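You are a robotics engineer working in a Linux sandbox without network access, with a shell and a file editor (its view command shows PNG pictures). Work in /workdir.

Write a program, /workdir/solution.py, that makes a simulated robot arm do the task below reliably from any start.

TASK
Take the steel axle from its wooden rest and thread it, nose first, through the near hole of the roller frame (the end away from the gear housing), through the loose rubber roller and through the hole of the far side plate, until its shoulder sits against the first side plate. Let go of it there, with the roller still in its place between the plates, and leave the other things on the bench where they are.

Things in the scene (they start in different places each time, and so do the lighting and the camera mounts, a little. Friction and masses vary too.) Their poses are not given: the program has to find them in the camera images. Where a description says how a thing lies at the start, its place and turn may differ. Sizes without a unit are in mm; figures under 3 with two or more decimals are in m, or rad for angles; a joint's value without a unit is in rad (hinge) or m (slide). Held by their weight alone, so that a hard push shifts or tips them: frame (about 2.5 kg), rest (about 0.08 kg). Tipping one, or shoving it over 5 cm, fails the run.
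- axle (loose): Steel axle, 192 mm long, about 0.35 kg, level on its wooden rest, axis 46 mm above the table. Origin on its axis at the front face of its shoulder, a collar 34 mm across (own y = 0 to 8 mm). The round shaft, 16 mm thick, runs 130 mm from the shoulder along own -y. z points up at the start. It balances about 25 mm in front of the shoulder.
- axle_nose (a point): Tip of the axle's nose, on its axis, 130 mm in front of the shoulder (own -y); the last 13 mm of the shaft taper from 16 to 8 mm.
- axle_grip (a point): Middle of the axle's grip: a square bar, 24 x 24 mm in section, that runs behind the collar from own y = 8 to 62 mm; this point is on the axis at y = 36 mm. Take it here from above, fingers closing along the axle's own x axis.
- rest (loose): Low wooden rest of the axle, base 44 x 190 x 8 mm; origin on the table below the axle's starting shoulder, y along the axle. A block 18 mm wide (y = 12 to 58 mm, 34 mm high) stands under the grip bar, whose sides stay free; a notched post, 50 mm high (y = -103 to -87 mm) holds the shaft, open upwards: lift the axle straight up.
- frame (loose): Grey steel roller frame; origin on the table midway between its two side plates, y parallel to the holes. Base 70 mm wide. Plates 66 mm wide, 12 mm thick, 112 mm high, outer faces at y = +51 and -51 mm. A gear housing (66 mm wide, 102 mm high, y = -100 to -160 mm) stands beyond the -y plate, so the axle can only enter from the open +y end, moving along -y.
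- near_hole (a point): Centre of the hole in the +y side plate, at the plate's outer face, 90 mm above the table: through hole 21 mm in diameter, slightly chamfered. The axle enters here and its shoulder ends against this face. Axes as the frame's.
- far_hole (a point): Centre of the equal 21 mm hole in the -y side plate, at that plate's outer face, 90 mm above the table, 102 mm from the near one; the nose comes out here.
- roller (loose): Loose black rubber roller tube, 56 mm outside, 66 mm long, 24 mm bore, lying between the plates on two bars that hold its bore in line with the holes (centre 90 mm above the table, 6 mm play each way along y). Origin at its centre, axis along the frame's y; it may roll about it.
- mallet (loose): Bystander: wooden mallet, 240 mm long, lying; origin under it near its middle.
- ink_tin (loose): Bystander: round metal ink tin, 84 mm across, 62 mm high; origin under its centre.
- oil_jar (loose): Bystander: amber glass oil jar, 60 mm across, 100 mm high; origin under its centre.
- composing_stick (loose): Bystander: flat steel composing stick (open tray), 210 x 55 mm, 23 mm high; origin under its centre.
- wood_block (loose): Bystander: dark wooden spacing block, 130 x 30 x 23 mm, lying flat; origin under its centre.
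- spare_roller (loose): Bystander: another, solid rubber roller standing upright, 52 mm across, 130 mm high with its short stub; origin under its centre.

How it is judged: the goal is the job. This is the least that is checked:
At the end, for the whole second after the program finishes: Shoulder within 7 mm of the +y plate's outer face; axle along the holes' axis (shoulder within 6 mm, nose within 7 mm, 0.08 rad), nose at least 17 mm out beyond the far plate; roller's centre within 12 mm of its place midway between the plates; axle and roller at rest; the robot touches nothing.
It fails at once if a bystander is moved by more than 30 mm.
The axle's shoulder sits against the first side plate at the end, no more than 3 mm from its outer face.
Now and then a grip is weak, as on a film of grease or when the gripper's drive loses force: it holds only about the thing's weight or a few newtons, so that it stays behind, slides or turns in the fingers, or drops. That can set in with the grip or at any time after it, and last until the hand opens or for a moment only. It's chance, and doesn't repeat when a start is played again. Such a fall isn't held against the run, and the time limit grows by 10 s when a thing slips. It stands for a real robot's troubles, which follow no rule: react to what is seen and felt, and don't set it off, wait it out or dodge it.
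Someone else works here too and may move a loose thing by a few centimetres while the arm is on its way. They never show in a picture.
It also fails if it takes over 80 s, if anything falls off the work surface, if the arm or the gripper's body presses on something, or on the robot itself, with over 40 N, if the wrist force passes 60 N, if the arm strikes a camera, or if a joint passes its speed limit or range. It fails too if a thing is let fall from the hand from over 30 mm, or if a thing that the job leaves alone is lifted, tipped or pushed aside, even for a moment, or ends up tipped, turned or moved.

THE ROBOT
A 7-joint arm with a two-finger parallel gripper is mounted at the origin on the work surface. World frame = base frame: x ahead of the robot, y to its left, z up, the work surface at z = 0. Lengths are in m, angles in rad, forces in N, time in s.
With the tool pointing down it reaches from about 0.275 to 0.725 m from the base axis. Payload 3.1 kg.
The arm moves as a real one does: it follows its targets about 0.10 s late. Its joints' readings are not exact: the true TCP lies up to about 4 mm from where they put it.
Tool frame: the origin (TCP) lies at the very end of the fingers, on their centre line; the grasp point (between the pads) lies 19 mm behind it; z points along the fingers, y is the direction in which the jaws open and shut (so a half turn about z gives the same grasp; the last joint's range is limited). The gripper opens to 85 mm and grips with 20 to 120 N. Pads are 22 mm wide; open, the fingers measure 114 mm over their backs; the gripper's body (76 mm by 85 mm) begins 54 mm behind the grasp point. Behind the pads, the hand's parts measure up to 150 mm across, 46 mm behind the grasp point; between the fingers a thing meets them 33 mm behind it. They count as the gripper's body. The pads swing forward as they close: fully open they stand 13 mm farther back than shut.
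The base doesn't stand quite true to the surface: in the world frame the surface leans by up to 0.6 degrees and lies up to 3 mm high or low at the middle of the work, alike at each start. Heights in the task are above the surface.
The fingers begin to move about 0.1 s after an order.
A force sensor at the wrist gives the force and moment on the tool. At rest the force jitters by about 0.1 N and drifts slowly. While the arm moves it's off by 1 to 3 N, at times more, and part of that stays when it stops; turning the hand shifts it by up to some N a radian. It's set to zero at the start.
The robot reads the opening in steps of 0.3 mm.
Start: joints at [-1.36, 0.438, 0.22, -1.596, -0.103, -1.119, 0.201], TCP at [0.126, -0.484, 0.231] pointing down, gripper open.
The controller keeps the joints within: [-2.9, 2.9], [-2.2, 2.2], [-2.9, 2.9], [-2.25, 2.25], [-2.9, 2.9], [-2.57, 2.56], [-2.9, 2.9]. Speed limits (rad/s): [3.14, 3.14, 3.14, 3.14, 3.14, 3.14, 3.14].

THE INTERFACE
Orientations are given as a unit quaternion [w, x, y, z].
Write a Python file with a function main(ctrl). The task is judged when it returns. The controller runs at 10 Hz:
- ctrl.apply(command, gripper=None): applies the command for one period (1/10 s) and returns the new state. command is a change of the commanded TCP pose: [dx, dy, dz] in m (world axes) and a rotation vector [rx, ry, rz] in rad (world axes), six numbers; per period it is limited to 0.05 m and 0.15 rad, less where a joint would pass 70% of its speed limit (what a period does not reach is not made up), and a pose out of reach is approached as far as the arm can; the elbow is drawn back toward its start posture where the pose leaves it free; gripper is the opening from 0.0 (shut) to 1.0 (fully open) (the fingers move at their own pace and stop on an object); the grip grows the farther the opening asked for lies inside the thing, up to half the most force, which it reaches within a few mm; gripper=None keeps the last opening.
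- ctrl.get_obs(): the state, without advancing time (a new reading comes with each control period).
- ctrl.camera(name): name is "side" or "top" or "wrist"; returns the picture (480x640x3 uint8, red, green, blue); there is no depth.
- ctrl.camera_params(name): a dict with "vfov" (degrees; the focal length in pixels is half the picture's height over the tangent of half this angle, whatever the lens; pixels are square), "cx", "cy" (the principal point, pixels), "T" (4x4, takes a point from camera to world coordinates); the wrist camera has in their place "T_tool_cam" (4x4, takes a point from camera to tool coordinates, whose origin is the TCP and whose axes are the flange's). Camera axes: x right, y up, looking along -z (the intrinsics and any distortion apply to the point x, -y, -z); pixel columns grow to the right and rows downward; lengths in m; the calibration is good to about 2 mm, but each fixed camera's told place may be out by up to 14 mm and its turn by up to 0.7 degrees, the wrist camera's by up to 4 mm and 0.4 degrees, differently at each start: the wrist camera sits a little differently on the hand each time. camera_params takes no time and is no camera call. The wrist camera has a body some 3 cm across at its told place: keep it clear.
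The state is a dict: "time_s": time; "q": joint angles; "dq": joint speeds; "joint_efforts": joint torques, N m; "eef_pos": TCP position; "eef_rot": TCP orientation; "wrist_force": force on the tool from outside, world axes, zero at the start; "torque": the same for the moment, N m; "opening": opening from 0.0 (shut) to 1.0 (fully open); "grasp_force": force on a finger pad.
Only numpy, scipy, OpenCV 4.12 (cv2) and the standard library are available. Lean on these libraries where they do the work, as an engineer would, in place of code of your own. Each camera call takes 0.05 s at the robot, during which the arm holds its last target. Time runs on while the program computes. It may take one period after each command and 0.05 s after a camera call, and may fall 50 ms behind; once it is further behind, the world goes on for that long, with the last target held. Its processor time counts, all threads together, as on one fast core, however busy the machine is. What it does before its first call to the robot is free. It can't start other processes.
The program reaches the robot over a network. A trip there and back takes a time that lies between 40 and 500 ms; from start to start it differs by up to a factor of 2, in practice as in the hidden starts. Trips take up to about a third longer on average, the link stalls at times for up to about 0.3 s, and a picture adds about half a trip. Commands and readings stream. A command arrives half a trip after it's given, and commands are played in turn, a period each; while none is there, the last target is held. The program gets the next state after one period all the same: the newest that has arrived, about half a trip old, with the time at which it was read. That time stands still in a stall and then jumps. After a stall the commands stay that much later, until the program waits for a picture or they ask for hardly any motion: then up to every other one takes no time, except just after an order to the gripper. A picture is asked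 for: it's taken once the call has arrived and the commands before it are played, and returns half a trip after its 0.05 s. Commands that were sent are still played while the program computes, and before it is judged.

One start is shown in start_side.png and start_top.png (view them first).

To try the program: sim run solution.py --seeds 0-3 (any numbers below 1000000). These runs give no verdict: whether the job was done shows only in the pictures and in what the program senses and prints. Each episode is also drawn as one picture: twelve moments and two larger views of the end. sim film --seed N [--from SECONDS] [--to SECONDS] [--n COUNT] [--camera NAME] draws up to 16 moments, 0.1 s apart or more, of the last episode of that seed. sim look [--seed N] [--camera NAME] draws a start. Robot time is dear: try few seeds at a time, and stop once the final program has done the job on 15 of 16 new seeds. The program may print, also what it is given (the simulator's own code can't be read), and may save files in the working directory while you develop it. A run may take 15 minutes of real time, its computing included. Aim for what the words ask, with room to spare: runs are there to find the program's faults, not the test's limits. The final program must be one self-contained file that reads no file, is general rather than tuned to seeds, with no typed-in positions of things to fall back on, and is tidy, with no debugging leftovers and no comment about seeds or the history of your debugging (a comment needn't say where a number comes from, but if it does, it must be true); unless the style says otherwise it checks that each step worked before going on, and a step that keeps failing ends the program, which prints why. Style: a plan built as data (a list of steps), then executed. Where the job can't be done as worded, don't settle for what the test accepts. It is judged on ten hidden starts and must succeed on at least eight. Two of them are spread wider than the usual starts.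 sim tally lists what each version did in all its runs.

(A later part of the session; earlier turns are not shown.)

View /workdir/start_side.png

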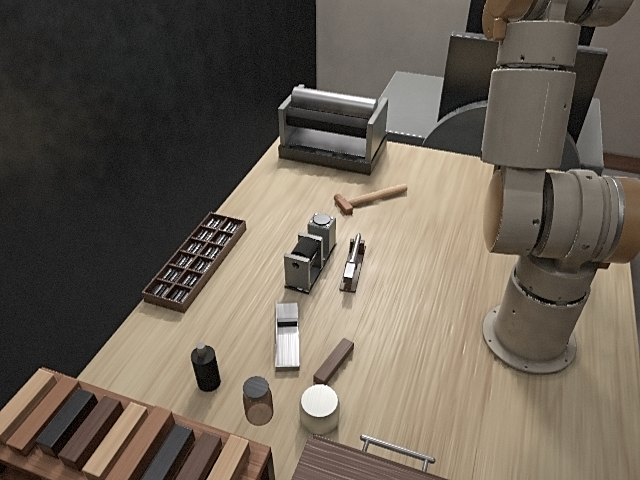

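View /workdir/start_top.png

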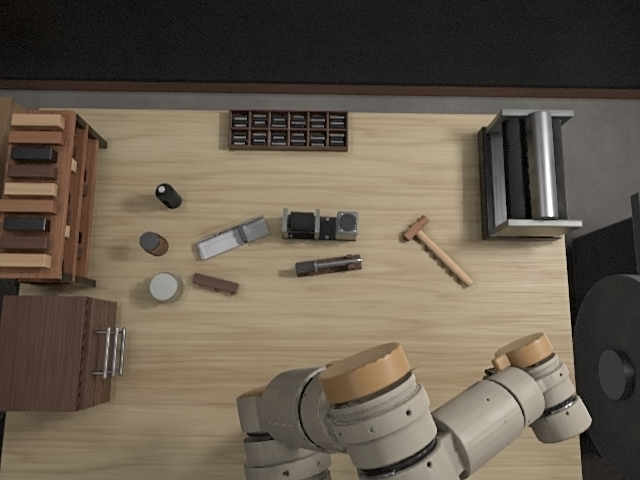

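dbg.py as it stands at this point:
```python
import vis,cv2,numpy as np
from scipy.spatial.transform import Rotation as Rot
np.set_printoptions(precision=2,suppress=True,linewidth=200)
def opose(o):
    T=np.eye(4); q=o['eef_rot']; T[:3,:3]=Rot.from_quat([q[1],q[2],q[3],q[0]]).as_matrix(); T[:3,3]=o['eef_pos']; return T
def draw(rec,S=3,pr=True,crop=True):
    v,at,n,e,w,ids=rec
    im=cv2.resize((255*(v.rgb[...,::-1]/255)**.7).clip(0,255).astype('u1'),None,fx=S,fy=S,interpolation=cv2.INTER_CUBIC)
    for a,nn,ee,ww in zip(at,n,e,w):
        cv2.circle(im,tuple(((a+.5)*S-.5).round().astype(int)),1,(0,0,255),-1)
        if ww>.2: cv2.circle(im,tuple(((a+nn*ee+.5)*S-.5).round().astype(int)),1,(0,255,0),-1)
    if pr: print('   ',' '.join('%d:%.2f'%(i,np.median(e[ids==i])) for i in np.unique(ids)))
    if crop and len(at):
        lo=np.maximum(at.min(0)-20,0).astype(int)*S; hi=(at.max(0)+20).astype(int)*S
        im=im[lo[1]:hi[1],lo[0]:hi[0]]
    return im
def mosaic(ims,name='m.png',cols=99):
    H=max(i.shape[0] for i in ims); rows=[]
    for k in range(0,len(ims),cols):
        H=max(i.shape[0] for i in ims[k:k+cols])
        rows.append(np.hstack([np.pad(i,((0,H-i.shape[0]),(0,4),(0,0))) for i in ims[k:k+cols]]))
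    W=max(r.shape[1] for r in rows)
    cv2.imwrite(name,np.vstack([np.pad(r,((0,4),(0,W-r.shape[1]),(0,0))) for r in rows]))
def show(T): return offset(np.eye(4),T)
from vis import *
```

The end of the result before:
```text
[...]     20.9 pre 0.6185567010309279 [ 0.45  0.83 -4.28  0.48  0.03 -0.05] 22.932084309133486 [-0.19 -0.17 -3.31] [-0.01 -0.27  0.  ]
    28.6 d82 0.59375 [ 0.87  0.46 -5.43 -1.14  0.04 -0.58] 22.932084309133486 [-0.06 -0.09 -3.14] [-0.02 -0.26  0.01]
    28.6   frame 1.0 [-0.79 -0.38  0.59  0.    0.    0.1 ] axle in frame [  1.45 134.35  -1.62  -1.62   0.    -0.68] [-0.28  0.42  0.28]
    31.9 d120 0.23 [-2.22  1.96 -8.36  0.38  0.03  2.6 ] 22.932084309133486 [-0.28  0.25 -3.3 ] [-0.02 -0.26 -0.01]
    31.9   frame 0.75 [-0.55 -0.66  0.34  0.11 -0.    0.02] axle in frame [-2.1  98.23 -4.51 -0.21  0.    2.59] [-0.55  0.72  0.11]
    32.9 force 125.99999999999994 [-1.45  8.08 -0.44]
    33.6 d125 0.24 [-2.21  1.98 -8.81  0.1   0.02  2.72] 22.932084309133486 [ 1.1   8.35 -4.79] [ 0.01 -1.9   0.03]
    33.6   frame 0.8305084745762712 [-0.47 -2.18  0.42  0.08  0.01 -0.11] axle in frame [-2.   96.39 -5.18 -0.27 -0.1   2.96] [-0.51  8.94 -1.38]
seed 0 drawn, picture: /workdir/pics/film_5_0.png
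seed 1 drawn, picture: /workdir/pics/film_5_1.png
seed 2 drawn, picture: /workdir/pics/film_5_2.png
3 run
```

```bash
cd /workdir; cat > dbg.py <<'E'
import cv2,numpy as np,pickle,importlib,sys,os
S_=importlib.import_module(os.environ.get('MOD','solution'))
globals().update({k:v for k,v in vars(S_).items() if not k.startswith('__')})
np.set_printoptions(precision=2,suppress=True,linewidth=200)
def opose(o): return pose(o['eef_pos'],Rotation.from_quat(np.roll(o['eef_rot'],-1)).as_rotvec())
def load(n): return pickle.load(open(f'd/r_{n}.pkl','rb'))
def wview(L,i,mount=None):
    n,im,o=L['shots'][i]; W=L['P']['wrist']; T=opose(o)
    v=View(im,W,T@(W['T_tool_cam'] if mount is None else mount)); v.hide(T,hand_solids(o['opening'])); v.tool=T; return v
def show(T): return offset(np.eye(4),T)
def draw(v,outline,T,S=2,pr=True,crop=True,reach=3):
    pieces=outline(transform(inv(T),v.T[:3,3])/MM)
    pts,tan=(np.vstack(p)*MM for p in zip(*pieces)); ids=np.concatenate([[i]*len(p[0]) for i,p in enumerate(pieces)])
    at=v.project(transform(T,pts)); al=v.project(transform(T,pts+.1*tan))-at; al/=np.linalg.norm(al,axis=1,keepdims=True); n=al[:,::-1]*[-1,1]
    seen=v.sample(v.clear,at[:,None],cv2.INTER_NEAREST)[:,0]>0
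    e,w,J=find_edges(v,outline,T,reach)[:3]; at,n,ids=at[seen],n[seen],ids[seen]
    im=(255*(v.rgb[...,::-1]/255)**.7); im[v.clear==0]*=[1,.7,.7]
    im=cv2.resize(im.clip(0,255).astype('u1'),None,fx=S,fy=S,interpolation=cv2.INTER_CUBIC)
    for a,nn,ee,ww in zip(at,n,e,w):
        cv2.circle(im,tuple(((a+.5)*S-.5).round().astype(int)),1,(0,0,255),-1)
        if ww>.2: cv2.circle(im,tuple(((a+nn*ee+.5)*S-.5).round().astype(int)),1,(0,255,0),-1)
    if pr: print('   ',' '.join('%d:%.2f'%(i,np.median(e[ids==i])) for i in np.unique(ids)))
    if crop and len(at):
        lo=np.maximum(at.min(0)-25,0).astype(int)*S; hi=(at.max(0)+25).astype(int)*S
        im=im[lo[1]:hi[1],lo[0]:hi[0]]
    return im
def mosaic(ims,name='m.png',cols=99):
    rows=[]
    for k in range(0,len(ims),cols):
        H=max(i.shape[0] for i in ims[k:k+cols])
        rows.append(np.hstack([np.pad(i,((0,H-i.shape[0]),(0,4),(0,0))) for i in ims[k:k+cols]]))
    W=max(r.shape[1] for r in rows)
    cv2.imwrite(name,np.vstack([np.pad(r,((0,4),(0,W-r.shape[1]),(0,0))) for r in rows]))
E
python3 -c "
from dbg import *
ims=[]
for n in ('ee6f4','61a09','2932a'):
    L=load(n); print([(i,s[0],round(s[2]['time_s'],1)) for i,s in enumerate(L['shots'])])
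    ims+=[L['shots'][i][1][:400,120:400,::-1] for i in (6,7,8,11,13,14,-2)]
mosaic(ims,cols=7)
ims=[]
for n in ('ee6f4','61a09','2932a'):
    L=load(n); ims+=[L['shots'][i][1][100:400,100:520,::-1] for i in (0,10,12,-1)]
mosaic(ims,'m2.png',cols=4)
"
```

View /workdir/m.png

View /workdir/m2.png

```text
[(0, 'top', 0.2), (1, 'wrist', 0.6), (2, 'wrist', 3.9), (3, 'wrist', 5.7), (4, 'wrist', 8.2), (5, 'wrist', 9.9), (6, 'wrist', 12.0), (7, 'wrist', 13.4), (8, 'wrist', 14.6), (9, 'wrist', 16.0), (10, 'top', 16.4), (11, 'wrist', 18.9), (12, 'top', 19.2), (13, 'wrist', 26.7), (14, 'wrist', 30.1), (15, 'wrist', 31.8), (16, 'wrist', 35.3), (17, 'top', 35.6)]
[(0, 'top', 0.2), (1, 'wrist', 0.5), (2, 'wrist', 5.1), (3, 'wrist', 6.9), (4, 'wrist', 8.6), (5, 'wrist', 10.4), (6, 'wrist', 12.5), (7, 'wrist', 13.8), (8, 'wrist', 15.0), (9, 'wrist', 16.7), (10, 'top', 16.9), (11, 'wrist', 19.6), (12, 'top', 19.9), (13, 'wrist', 25.6), (14, 'wrist', 29.3), (15, 'top', 29.6)]
[(0, 'top', 0.2), (1, 'wrist', 0.5), (2, 'wrist', 5.3), (3, 'wrist', 7.0), (4, 'wrist', 9.2), (5, 'wrist', 11.0), (6, 'wrist', 12.9), (7, 'wrist', 14.2), (8, 'wrist', 15.4), (9, 'wrist', 16.8), (10, 'top', 17.1), (11, 'wrist', 20.9), (12, 'top', 21.2), (13, 'wrist', 28.6), (14, 'wrist', 31.9), (15, 'wrist', 33.6), (16, 'wrist', 37.0), (17, 'top', 37.3)]
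```

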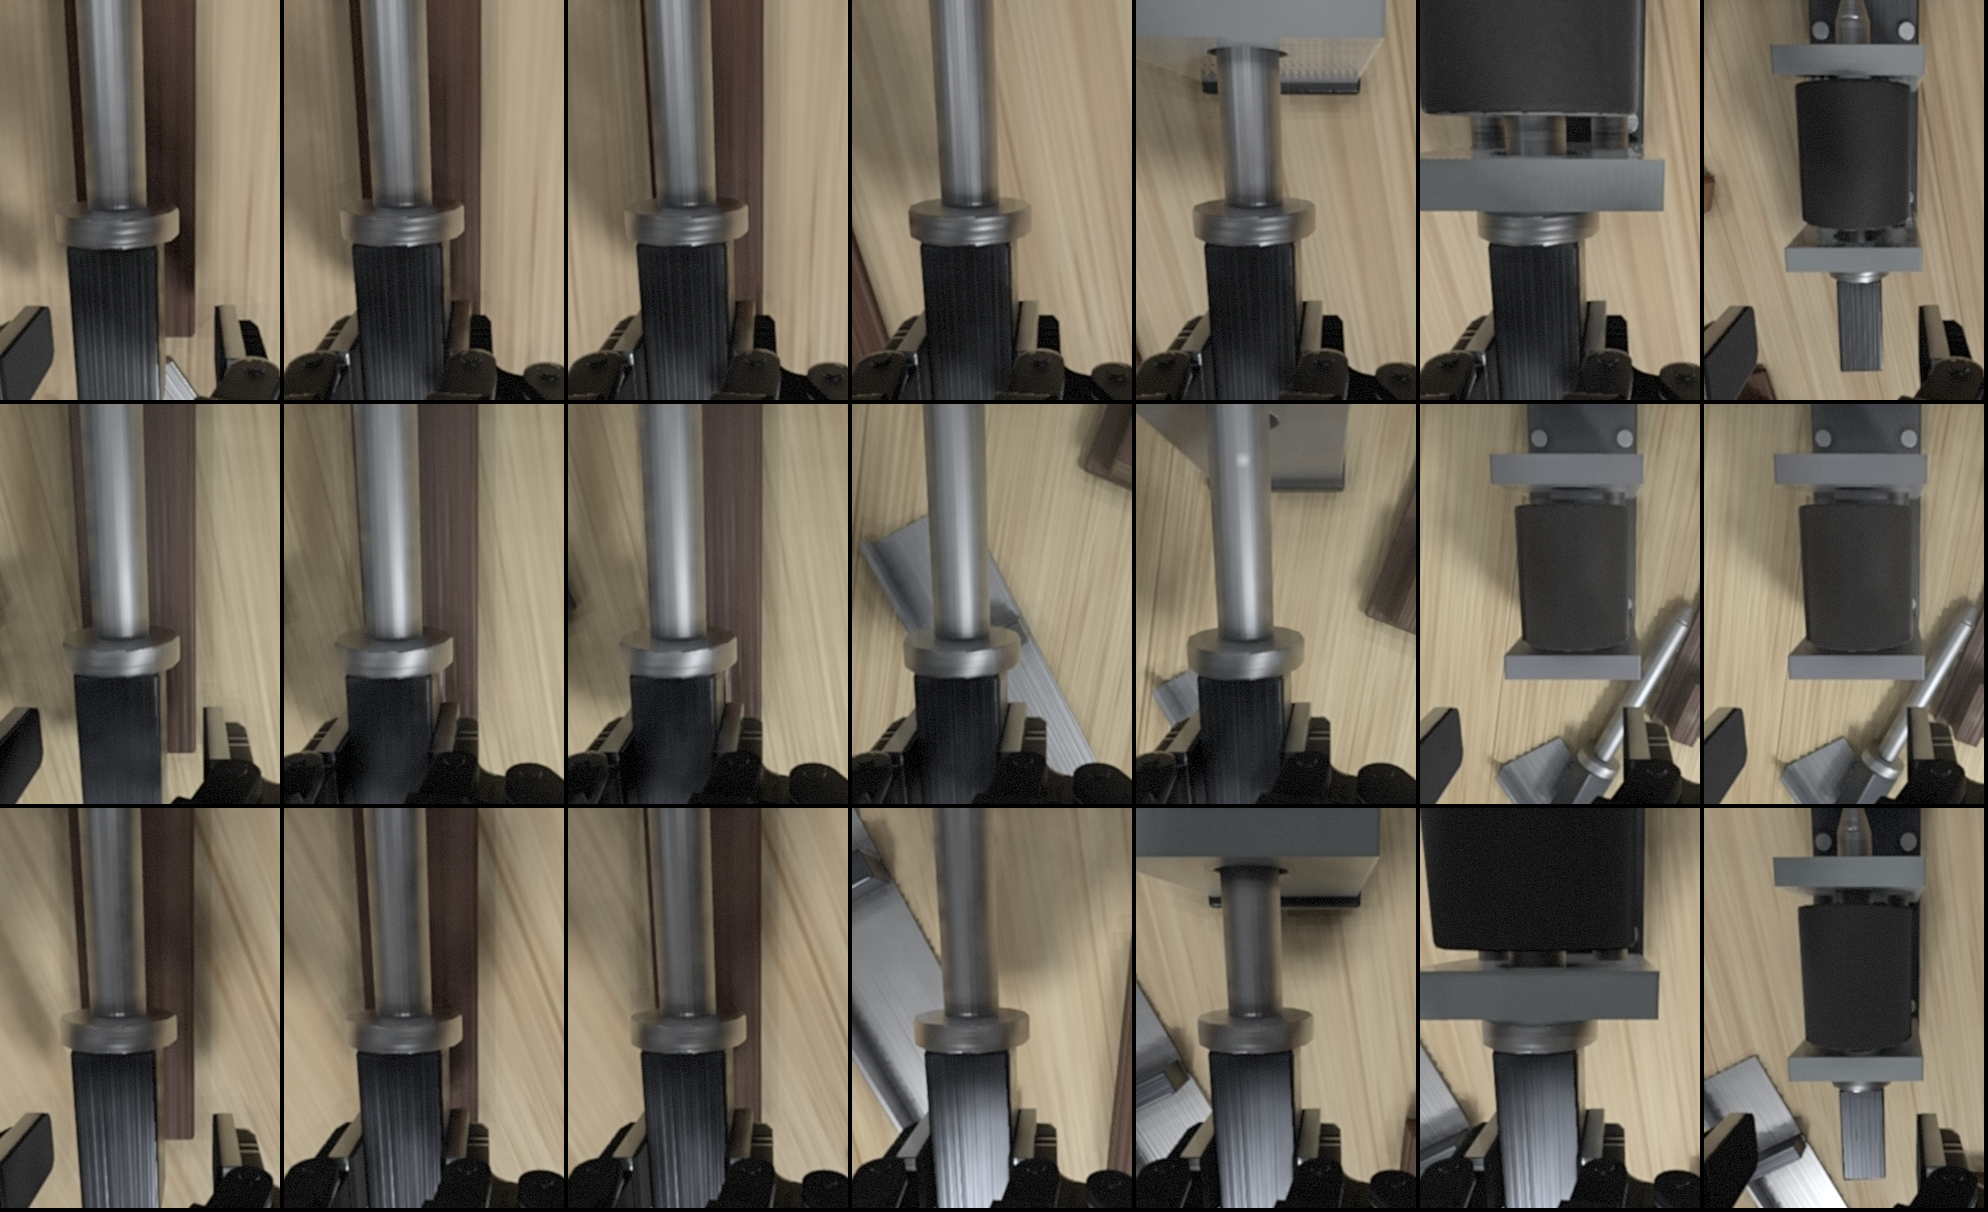

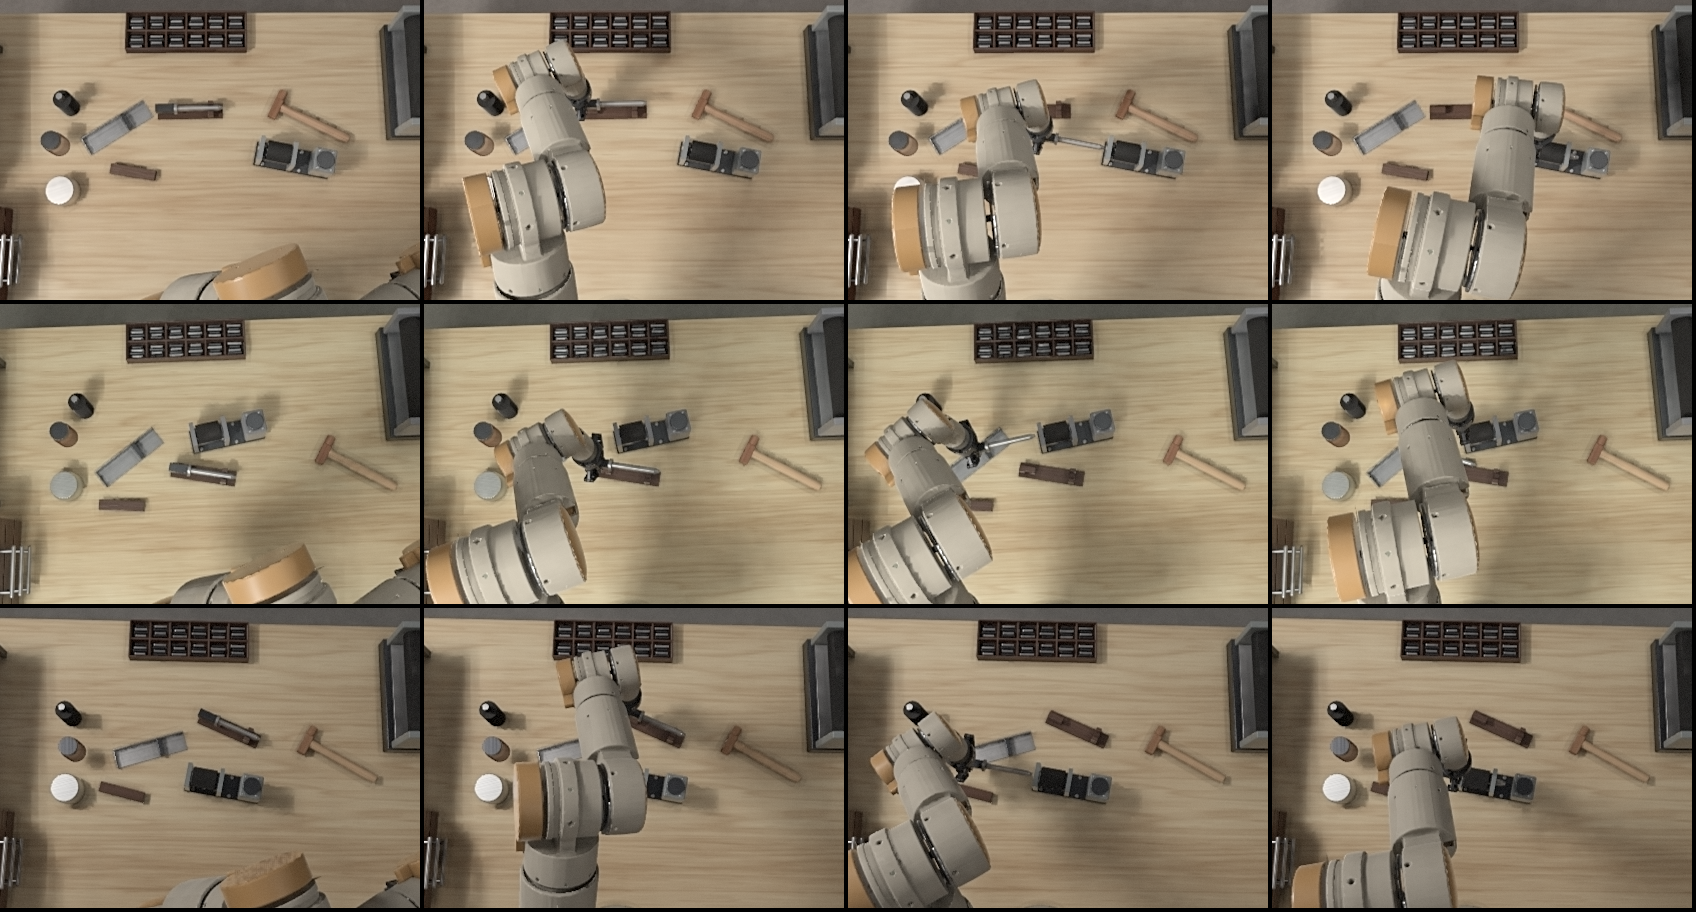

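```bash
cd /workdir; cat > t4.py <<'E'
from dbg import *
ims=[]
for n,A0 in (('ee6f4',(.648,.088,0)),('61a09',(.472,.084,-10)),('2932a',(.656,-.028,-25))):
    L=load(n); v1,v2,v3=[wview(L,i) for i in (4,5,6)]
    s,A=search(v1,AXLE_LOOK,.05,A0,(.06,.06),yaws_about(np.radians(A0[2]),24,2),.002); print(s,show(A))
    for dy in (-12,-8,-4,0,4):
        q,X=fit([v1],axle_outline,level(A,46)@shift(y=dy),(10,10,5,.5,.3,5)); print(dy,'%.2f'%q,show(X))
        if dy==-8: B=X
    ims.append(draw(v1,axle_outline,level(A,46),3)); ims.append(draw(v1,axle_outline,B,3))
    for v in (v2,v3):
        q,X=fit([v],axle_outline,B,(10,10,5,.5,.3,5)); print('%.2f'%q,show(X)); ims.append(draw(v,axle_outline,X,2))
mosaic(ims,cols=8)
E
python3 t4.py
```

View /workdir/m.png

```text
0.883983952658517 [640. 100.  50.   0.   0.   0.]
-12 0.68 [638.58  85.5   46.24  -0.24  -0.04   1.36]
-8 0.90 [638.45  93.88  44.21  -0.22   0.01   1.38]
-4 0.91 [638.45  93.89  44.18  -0.21   0.     1.38]
0 0.75 [638.11 100.28  48.59  -0.22  -0.03   1.37]
4 0.75 [638.12 100.33  48.45  -0.21  -0.03   1.37]
    0:-0.14 1:0.98 2:0.46 3:-0.61 4:-0.20 5:-0.28 6:-1.82 7:0.16 9:-0.70 10:-2.65
    0:-0.21 1:0.37 2:-0.01 3:-0.22 4:-0.17 5:-0.28 6:-0.16 7:0.12 8:0.04 9:1.08 10:-0.26
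0.97 [637.44  93.57  43.32  -0.44   0.01   1.41]
    0:-0.21 1:0.38 4:0.18 5:-0.31 6:-0.39 7:0.56 8:-0.18 9:0.34 10:-0.23
0.44 [635.79  91.58  49.76  -0.14   0.05   2.8 ]
    0:0.10 1:0.70 4:-0.89 5:-0.26 6:0.48 7:0.20 9:0.18 10:1.70
0.8957741601126534 [490.  66.  50.   0.   0. -10.]
-12 0.82 [489.05  55.5   41.4   -0.06   0.02 -10.45]
-8 0.95 [490.49  63.21  41.27  -0.09   0.04 -10.47]
-4 0.95 [490.5   63.21  41.25  -0.08   0.04 -10.47]
0 0.95 [490.51  63.22  41.21  -0.07   0.04 -10.47]
4 0.74 [491.94  70.81  41.32  -0.1    0.03 -10.5 ]
    0:-0.56 1:-0.89 2:-0.98 3:-1.38 4:0.77 5:-0.17 6:-1.01 7:-0.11 8:-1.55 9:1.11 10:-0.09
    0:-0.02 1:0.04 2:0.68 3:-0.46 4:-0.09 5:-1.15 6:-0.38 7:0.33 8:-0.01 9:0.26 10:-0.19
0.92 [490.27  62.62  40.39  -0.53   0.11 -10.49]
    0:-0.14 1:0.45 4:-0.17 5:0.56 6:-0.69 7:0.90 9:0.22 10:-0.09
0.86 [489.74  61.99  41.34  -0.59   0.1  -10.43]
    0:-0.12 1:0.31 4:-0.26 5:-0.30 6:-0.67 7:0.84 9:0.31 10:-0.65
0.8779923575265067 [644. -20.  50.   0.   0. -23.]
-12 0.73 [638.87 -31.98  46.05  -0.21   0.03 -23.12]
-8 0.91 [642.41 -23.85  42.05  -0.36   0.1  -23.07]
-4 0.91 [642.41 -23.84  42.02  -0.36   0.1  -23.07]
0 0.75 [644.51 -18.23  48.49  -0.32   0.06 -23.06]
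4 0.75 [644.5  -18.23  48.53  -0.32   0.07 -23.05]
    0:-0.59 1:-0.03 2:-1.86 3:0.63 4:0.61 5:0.66 6:0.26 7:0.39 8:-0.54 9:0.27 10:-0.60
    0:-0.33 1:0.44 2:0.91 3:-0.63 4:-0.17 5:-0.87 6:-0.13 7:0.14 8:0.10 9:0.29 10:-0.20
0.99 [642.46 -24.13  41.    -0.56   0.19 -23.08]
    0:-0.31 1:0.47 4:0.06 5:-1.00 6:-0.38 7:0.51 8:-0.28 9:0.52 10:-0.40
0.92 [642.65 -24.37  39.93  -0.96   0.33 -23.2 ]
    0:-0.32 1:0.63 4:-0.16 5:-0.09 6:-1.22 7:0.39 9:0.68 10:-0.43
```

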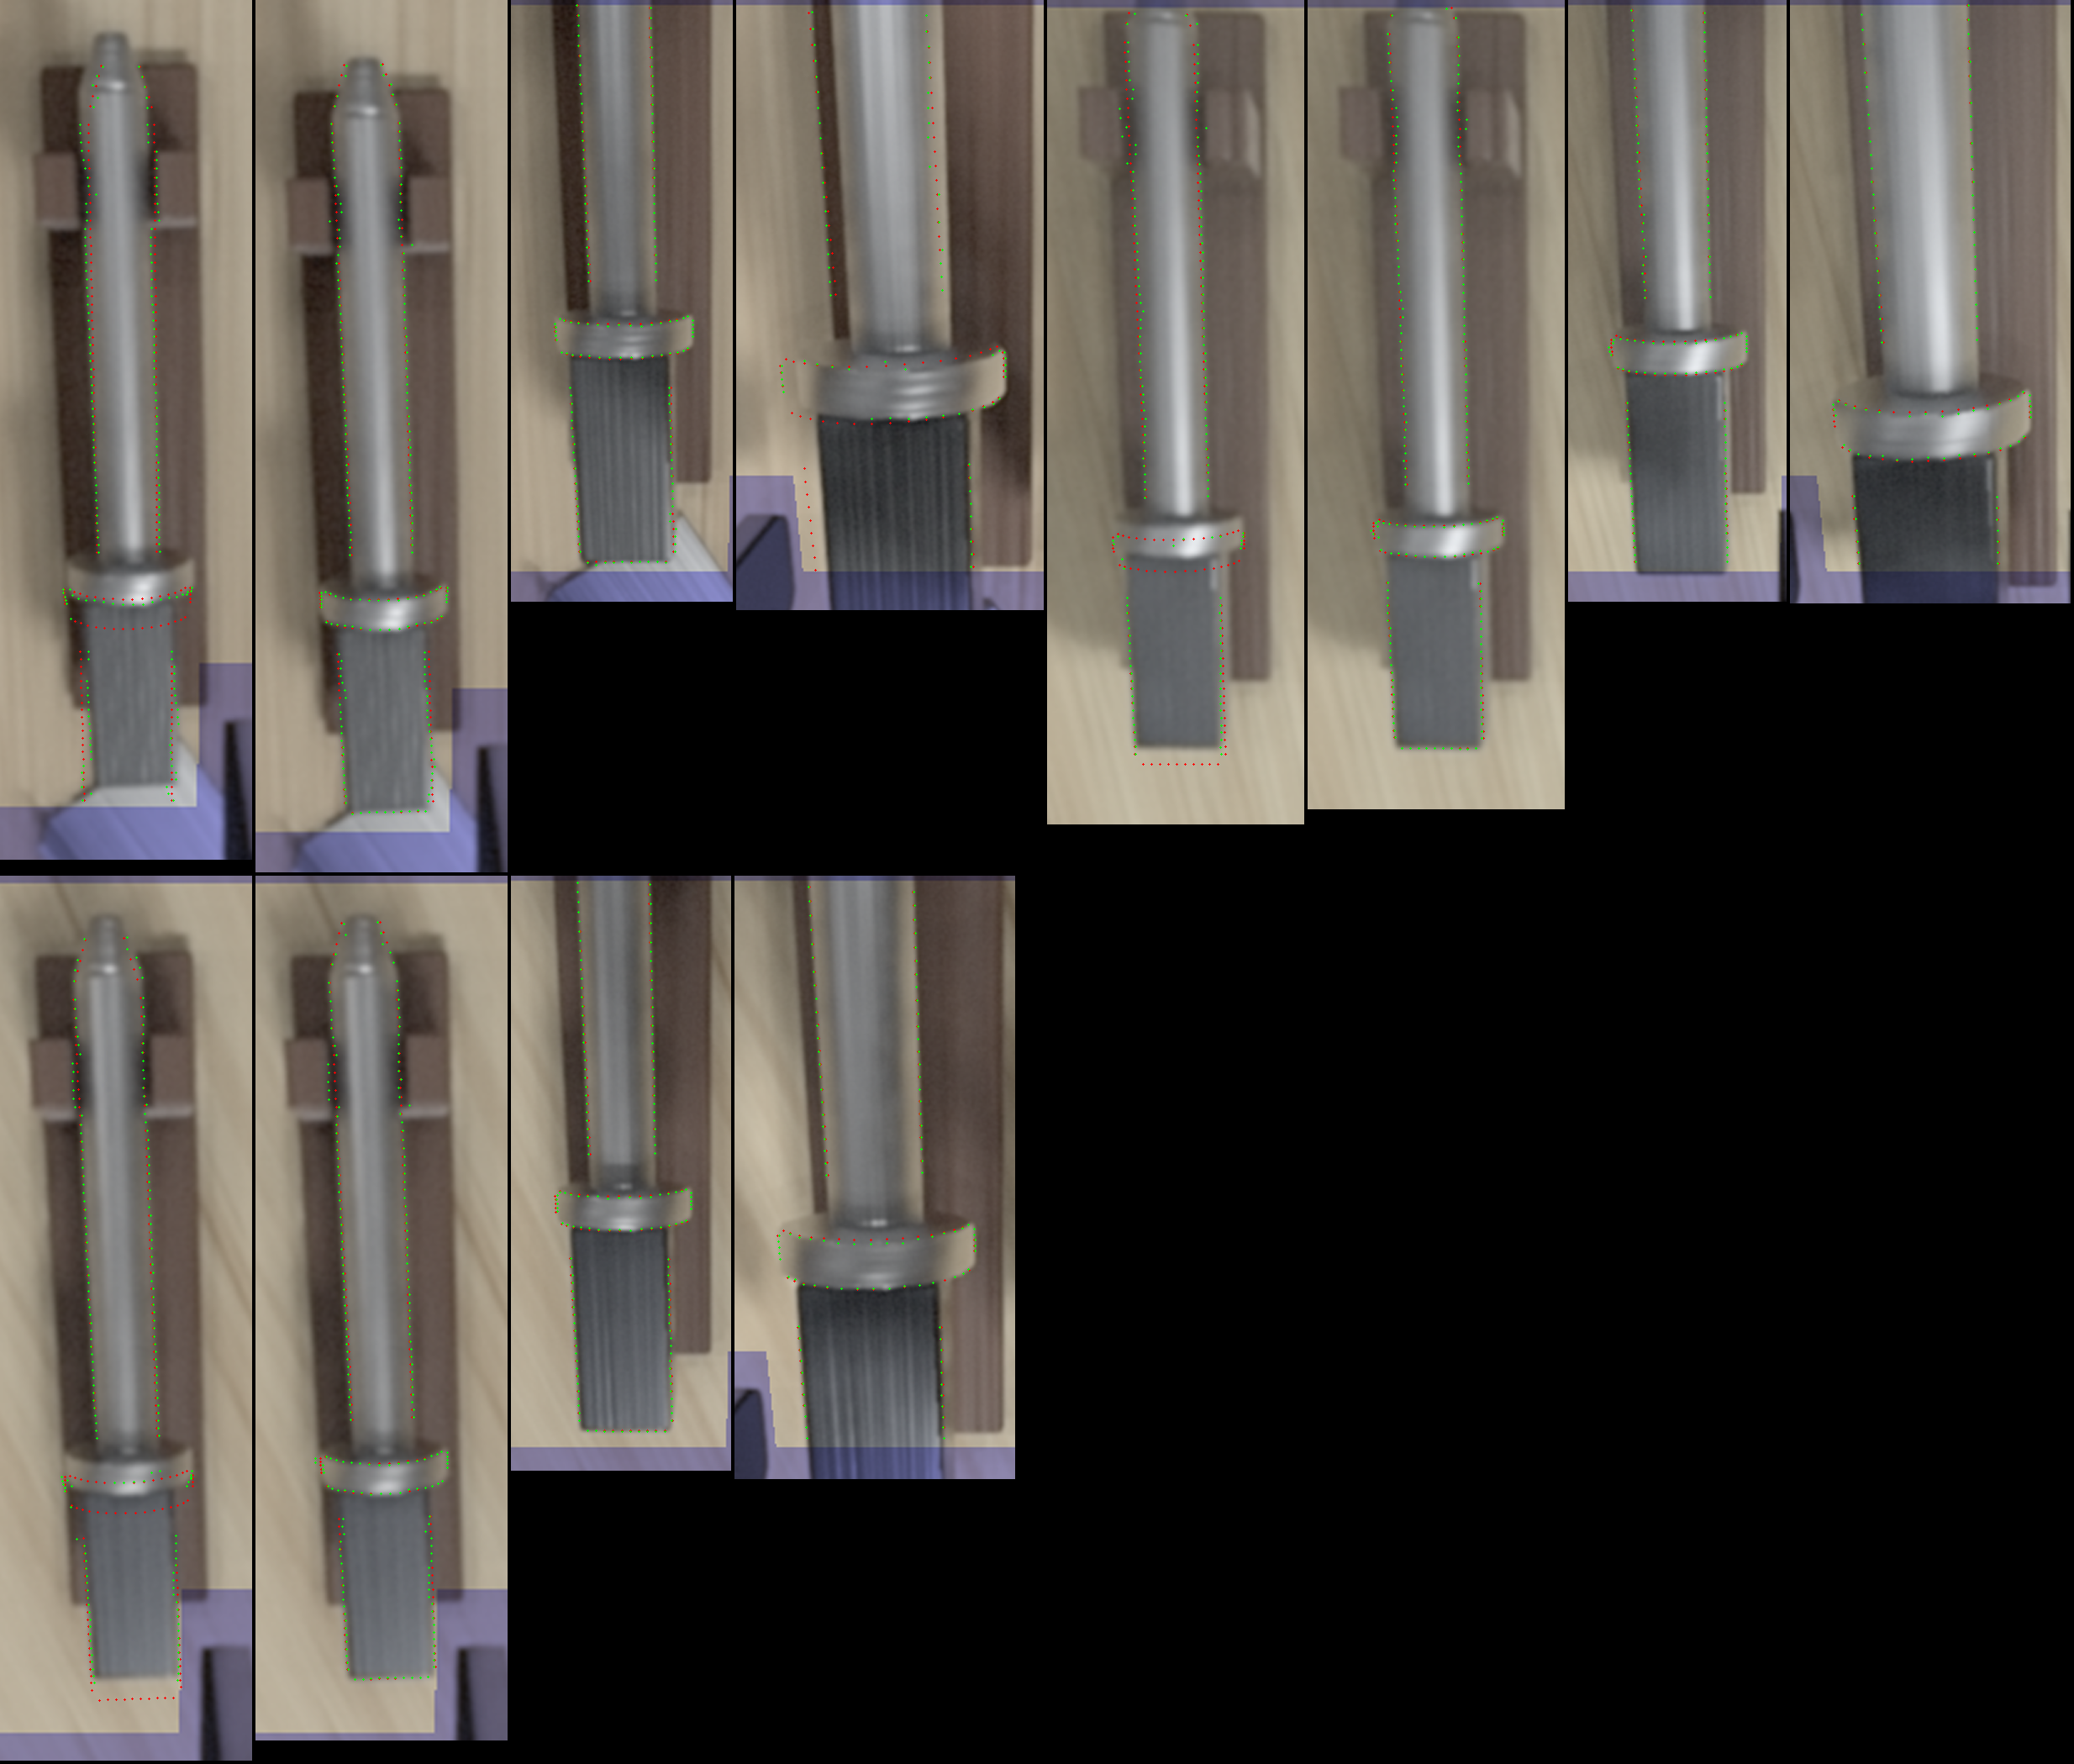

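```bash
cd /workdir; cat > plot.py <<'E'
from dbg import *
def plot(series,t,H=170,W=1500):
    out=[]
    for name,Y,lim in series:
        im=np.full((H,W,3),255,'u1'); Y=np.array(Y).reshape(len(t),-1); lo,hi=lim
        X=(t-t[0])/(t[-1]-t[0])*(W-1)
        for s in range(int(t[0])+1,int(t[-1])+1):
            x=int((s-t[0])/(t[-1]-t[0])*(W-1)); cv2.line(im,(x,0),(x,H),(230,230,230)); cv2.putText(im,str(s),(x,H-3),0,.35,(0,0,0))
        y0=int((hi-0)/(hi-lo)*H); cv2.line(im,(0,y0),(W,y0),(150,150,150))
        for k in range(Y.shape[1]):
            cv2.polylines(im,[np.c_[X,(hi-Y[:,k])/(hi-lo)*H].astype(np.int32)],False,[(0,0,255),(0,150,0),(255,0,0),(0,0,0)][k],1,cv2.LINE_AA)
        cv2.putText(im,f'{name} {lim}',(5,14),0,.5,(0,0,0)); out.append(im)
    return out
def run(n,t0=0,t1=999):
    L=load(n); O=[o for c,g,o in L['log'] if t0<=o['time_s']<=t1]; t=np.array([o['time_s'] for o in O])
    R=[opose(o)[:3,:3] for o in O]
    F=np.array([r.T@o['wrist_force'] for r,o in zip(R,O)]); M=np.array([r.T@o['torque'] for r,o in zip(R,O)])
    Mg=M-np.cross([0,0,.177],F)
    return plot([(n+' F tool',F,(-8,8)),('M',M,(-.6,.6)),('M grip',Mg,(-.6,.6)),('z,gap,gf',[(o['eef_pos'][2]*500,o['opening']*85,o['grasp_force']) for o in O],(0,100))],t)
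if __name__=='__main__':
    a=sys.argv[1:]; mosaic(sum([run(n,float(a[0]),float(a[1])) for n in a[2:]],[]),cols=1)
E
python3 plot.py 8 36 ee6f4 61a09 2932a
```

View /workdir/m.png

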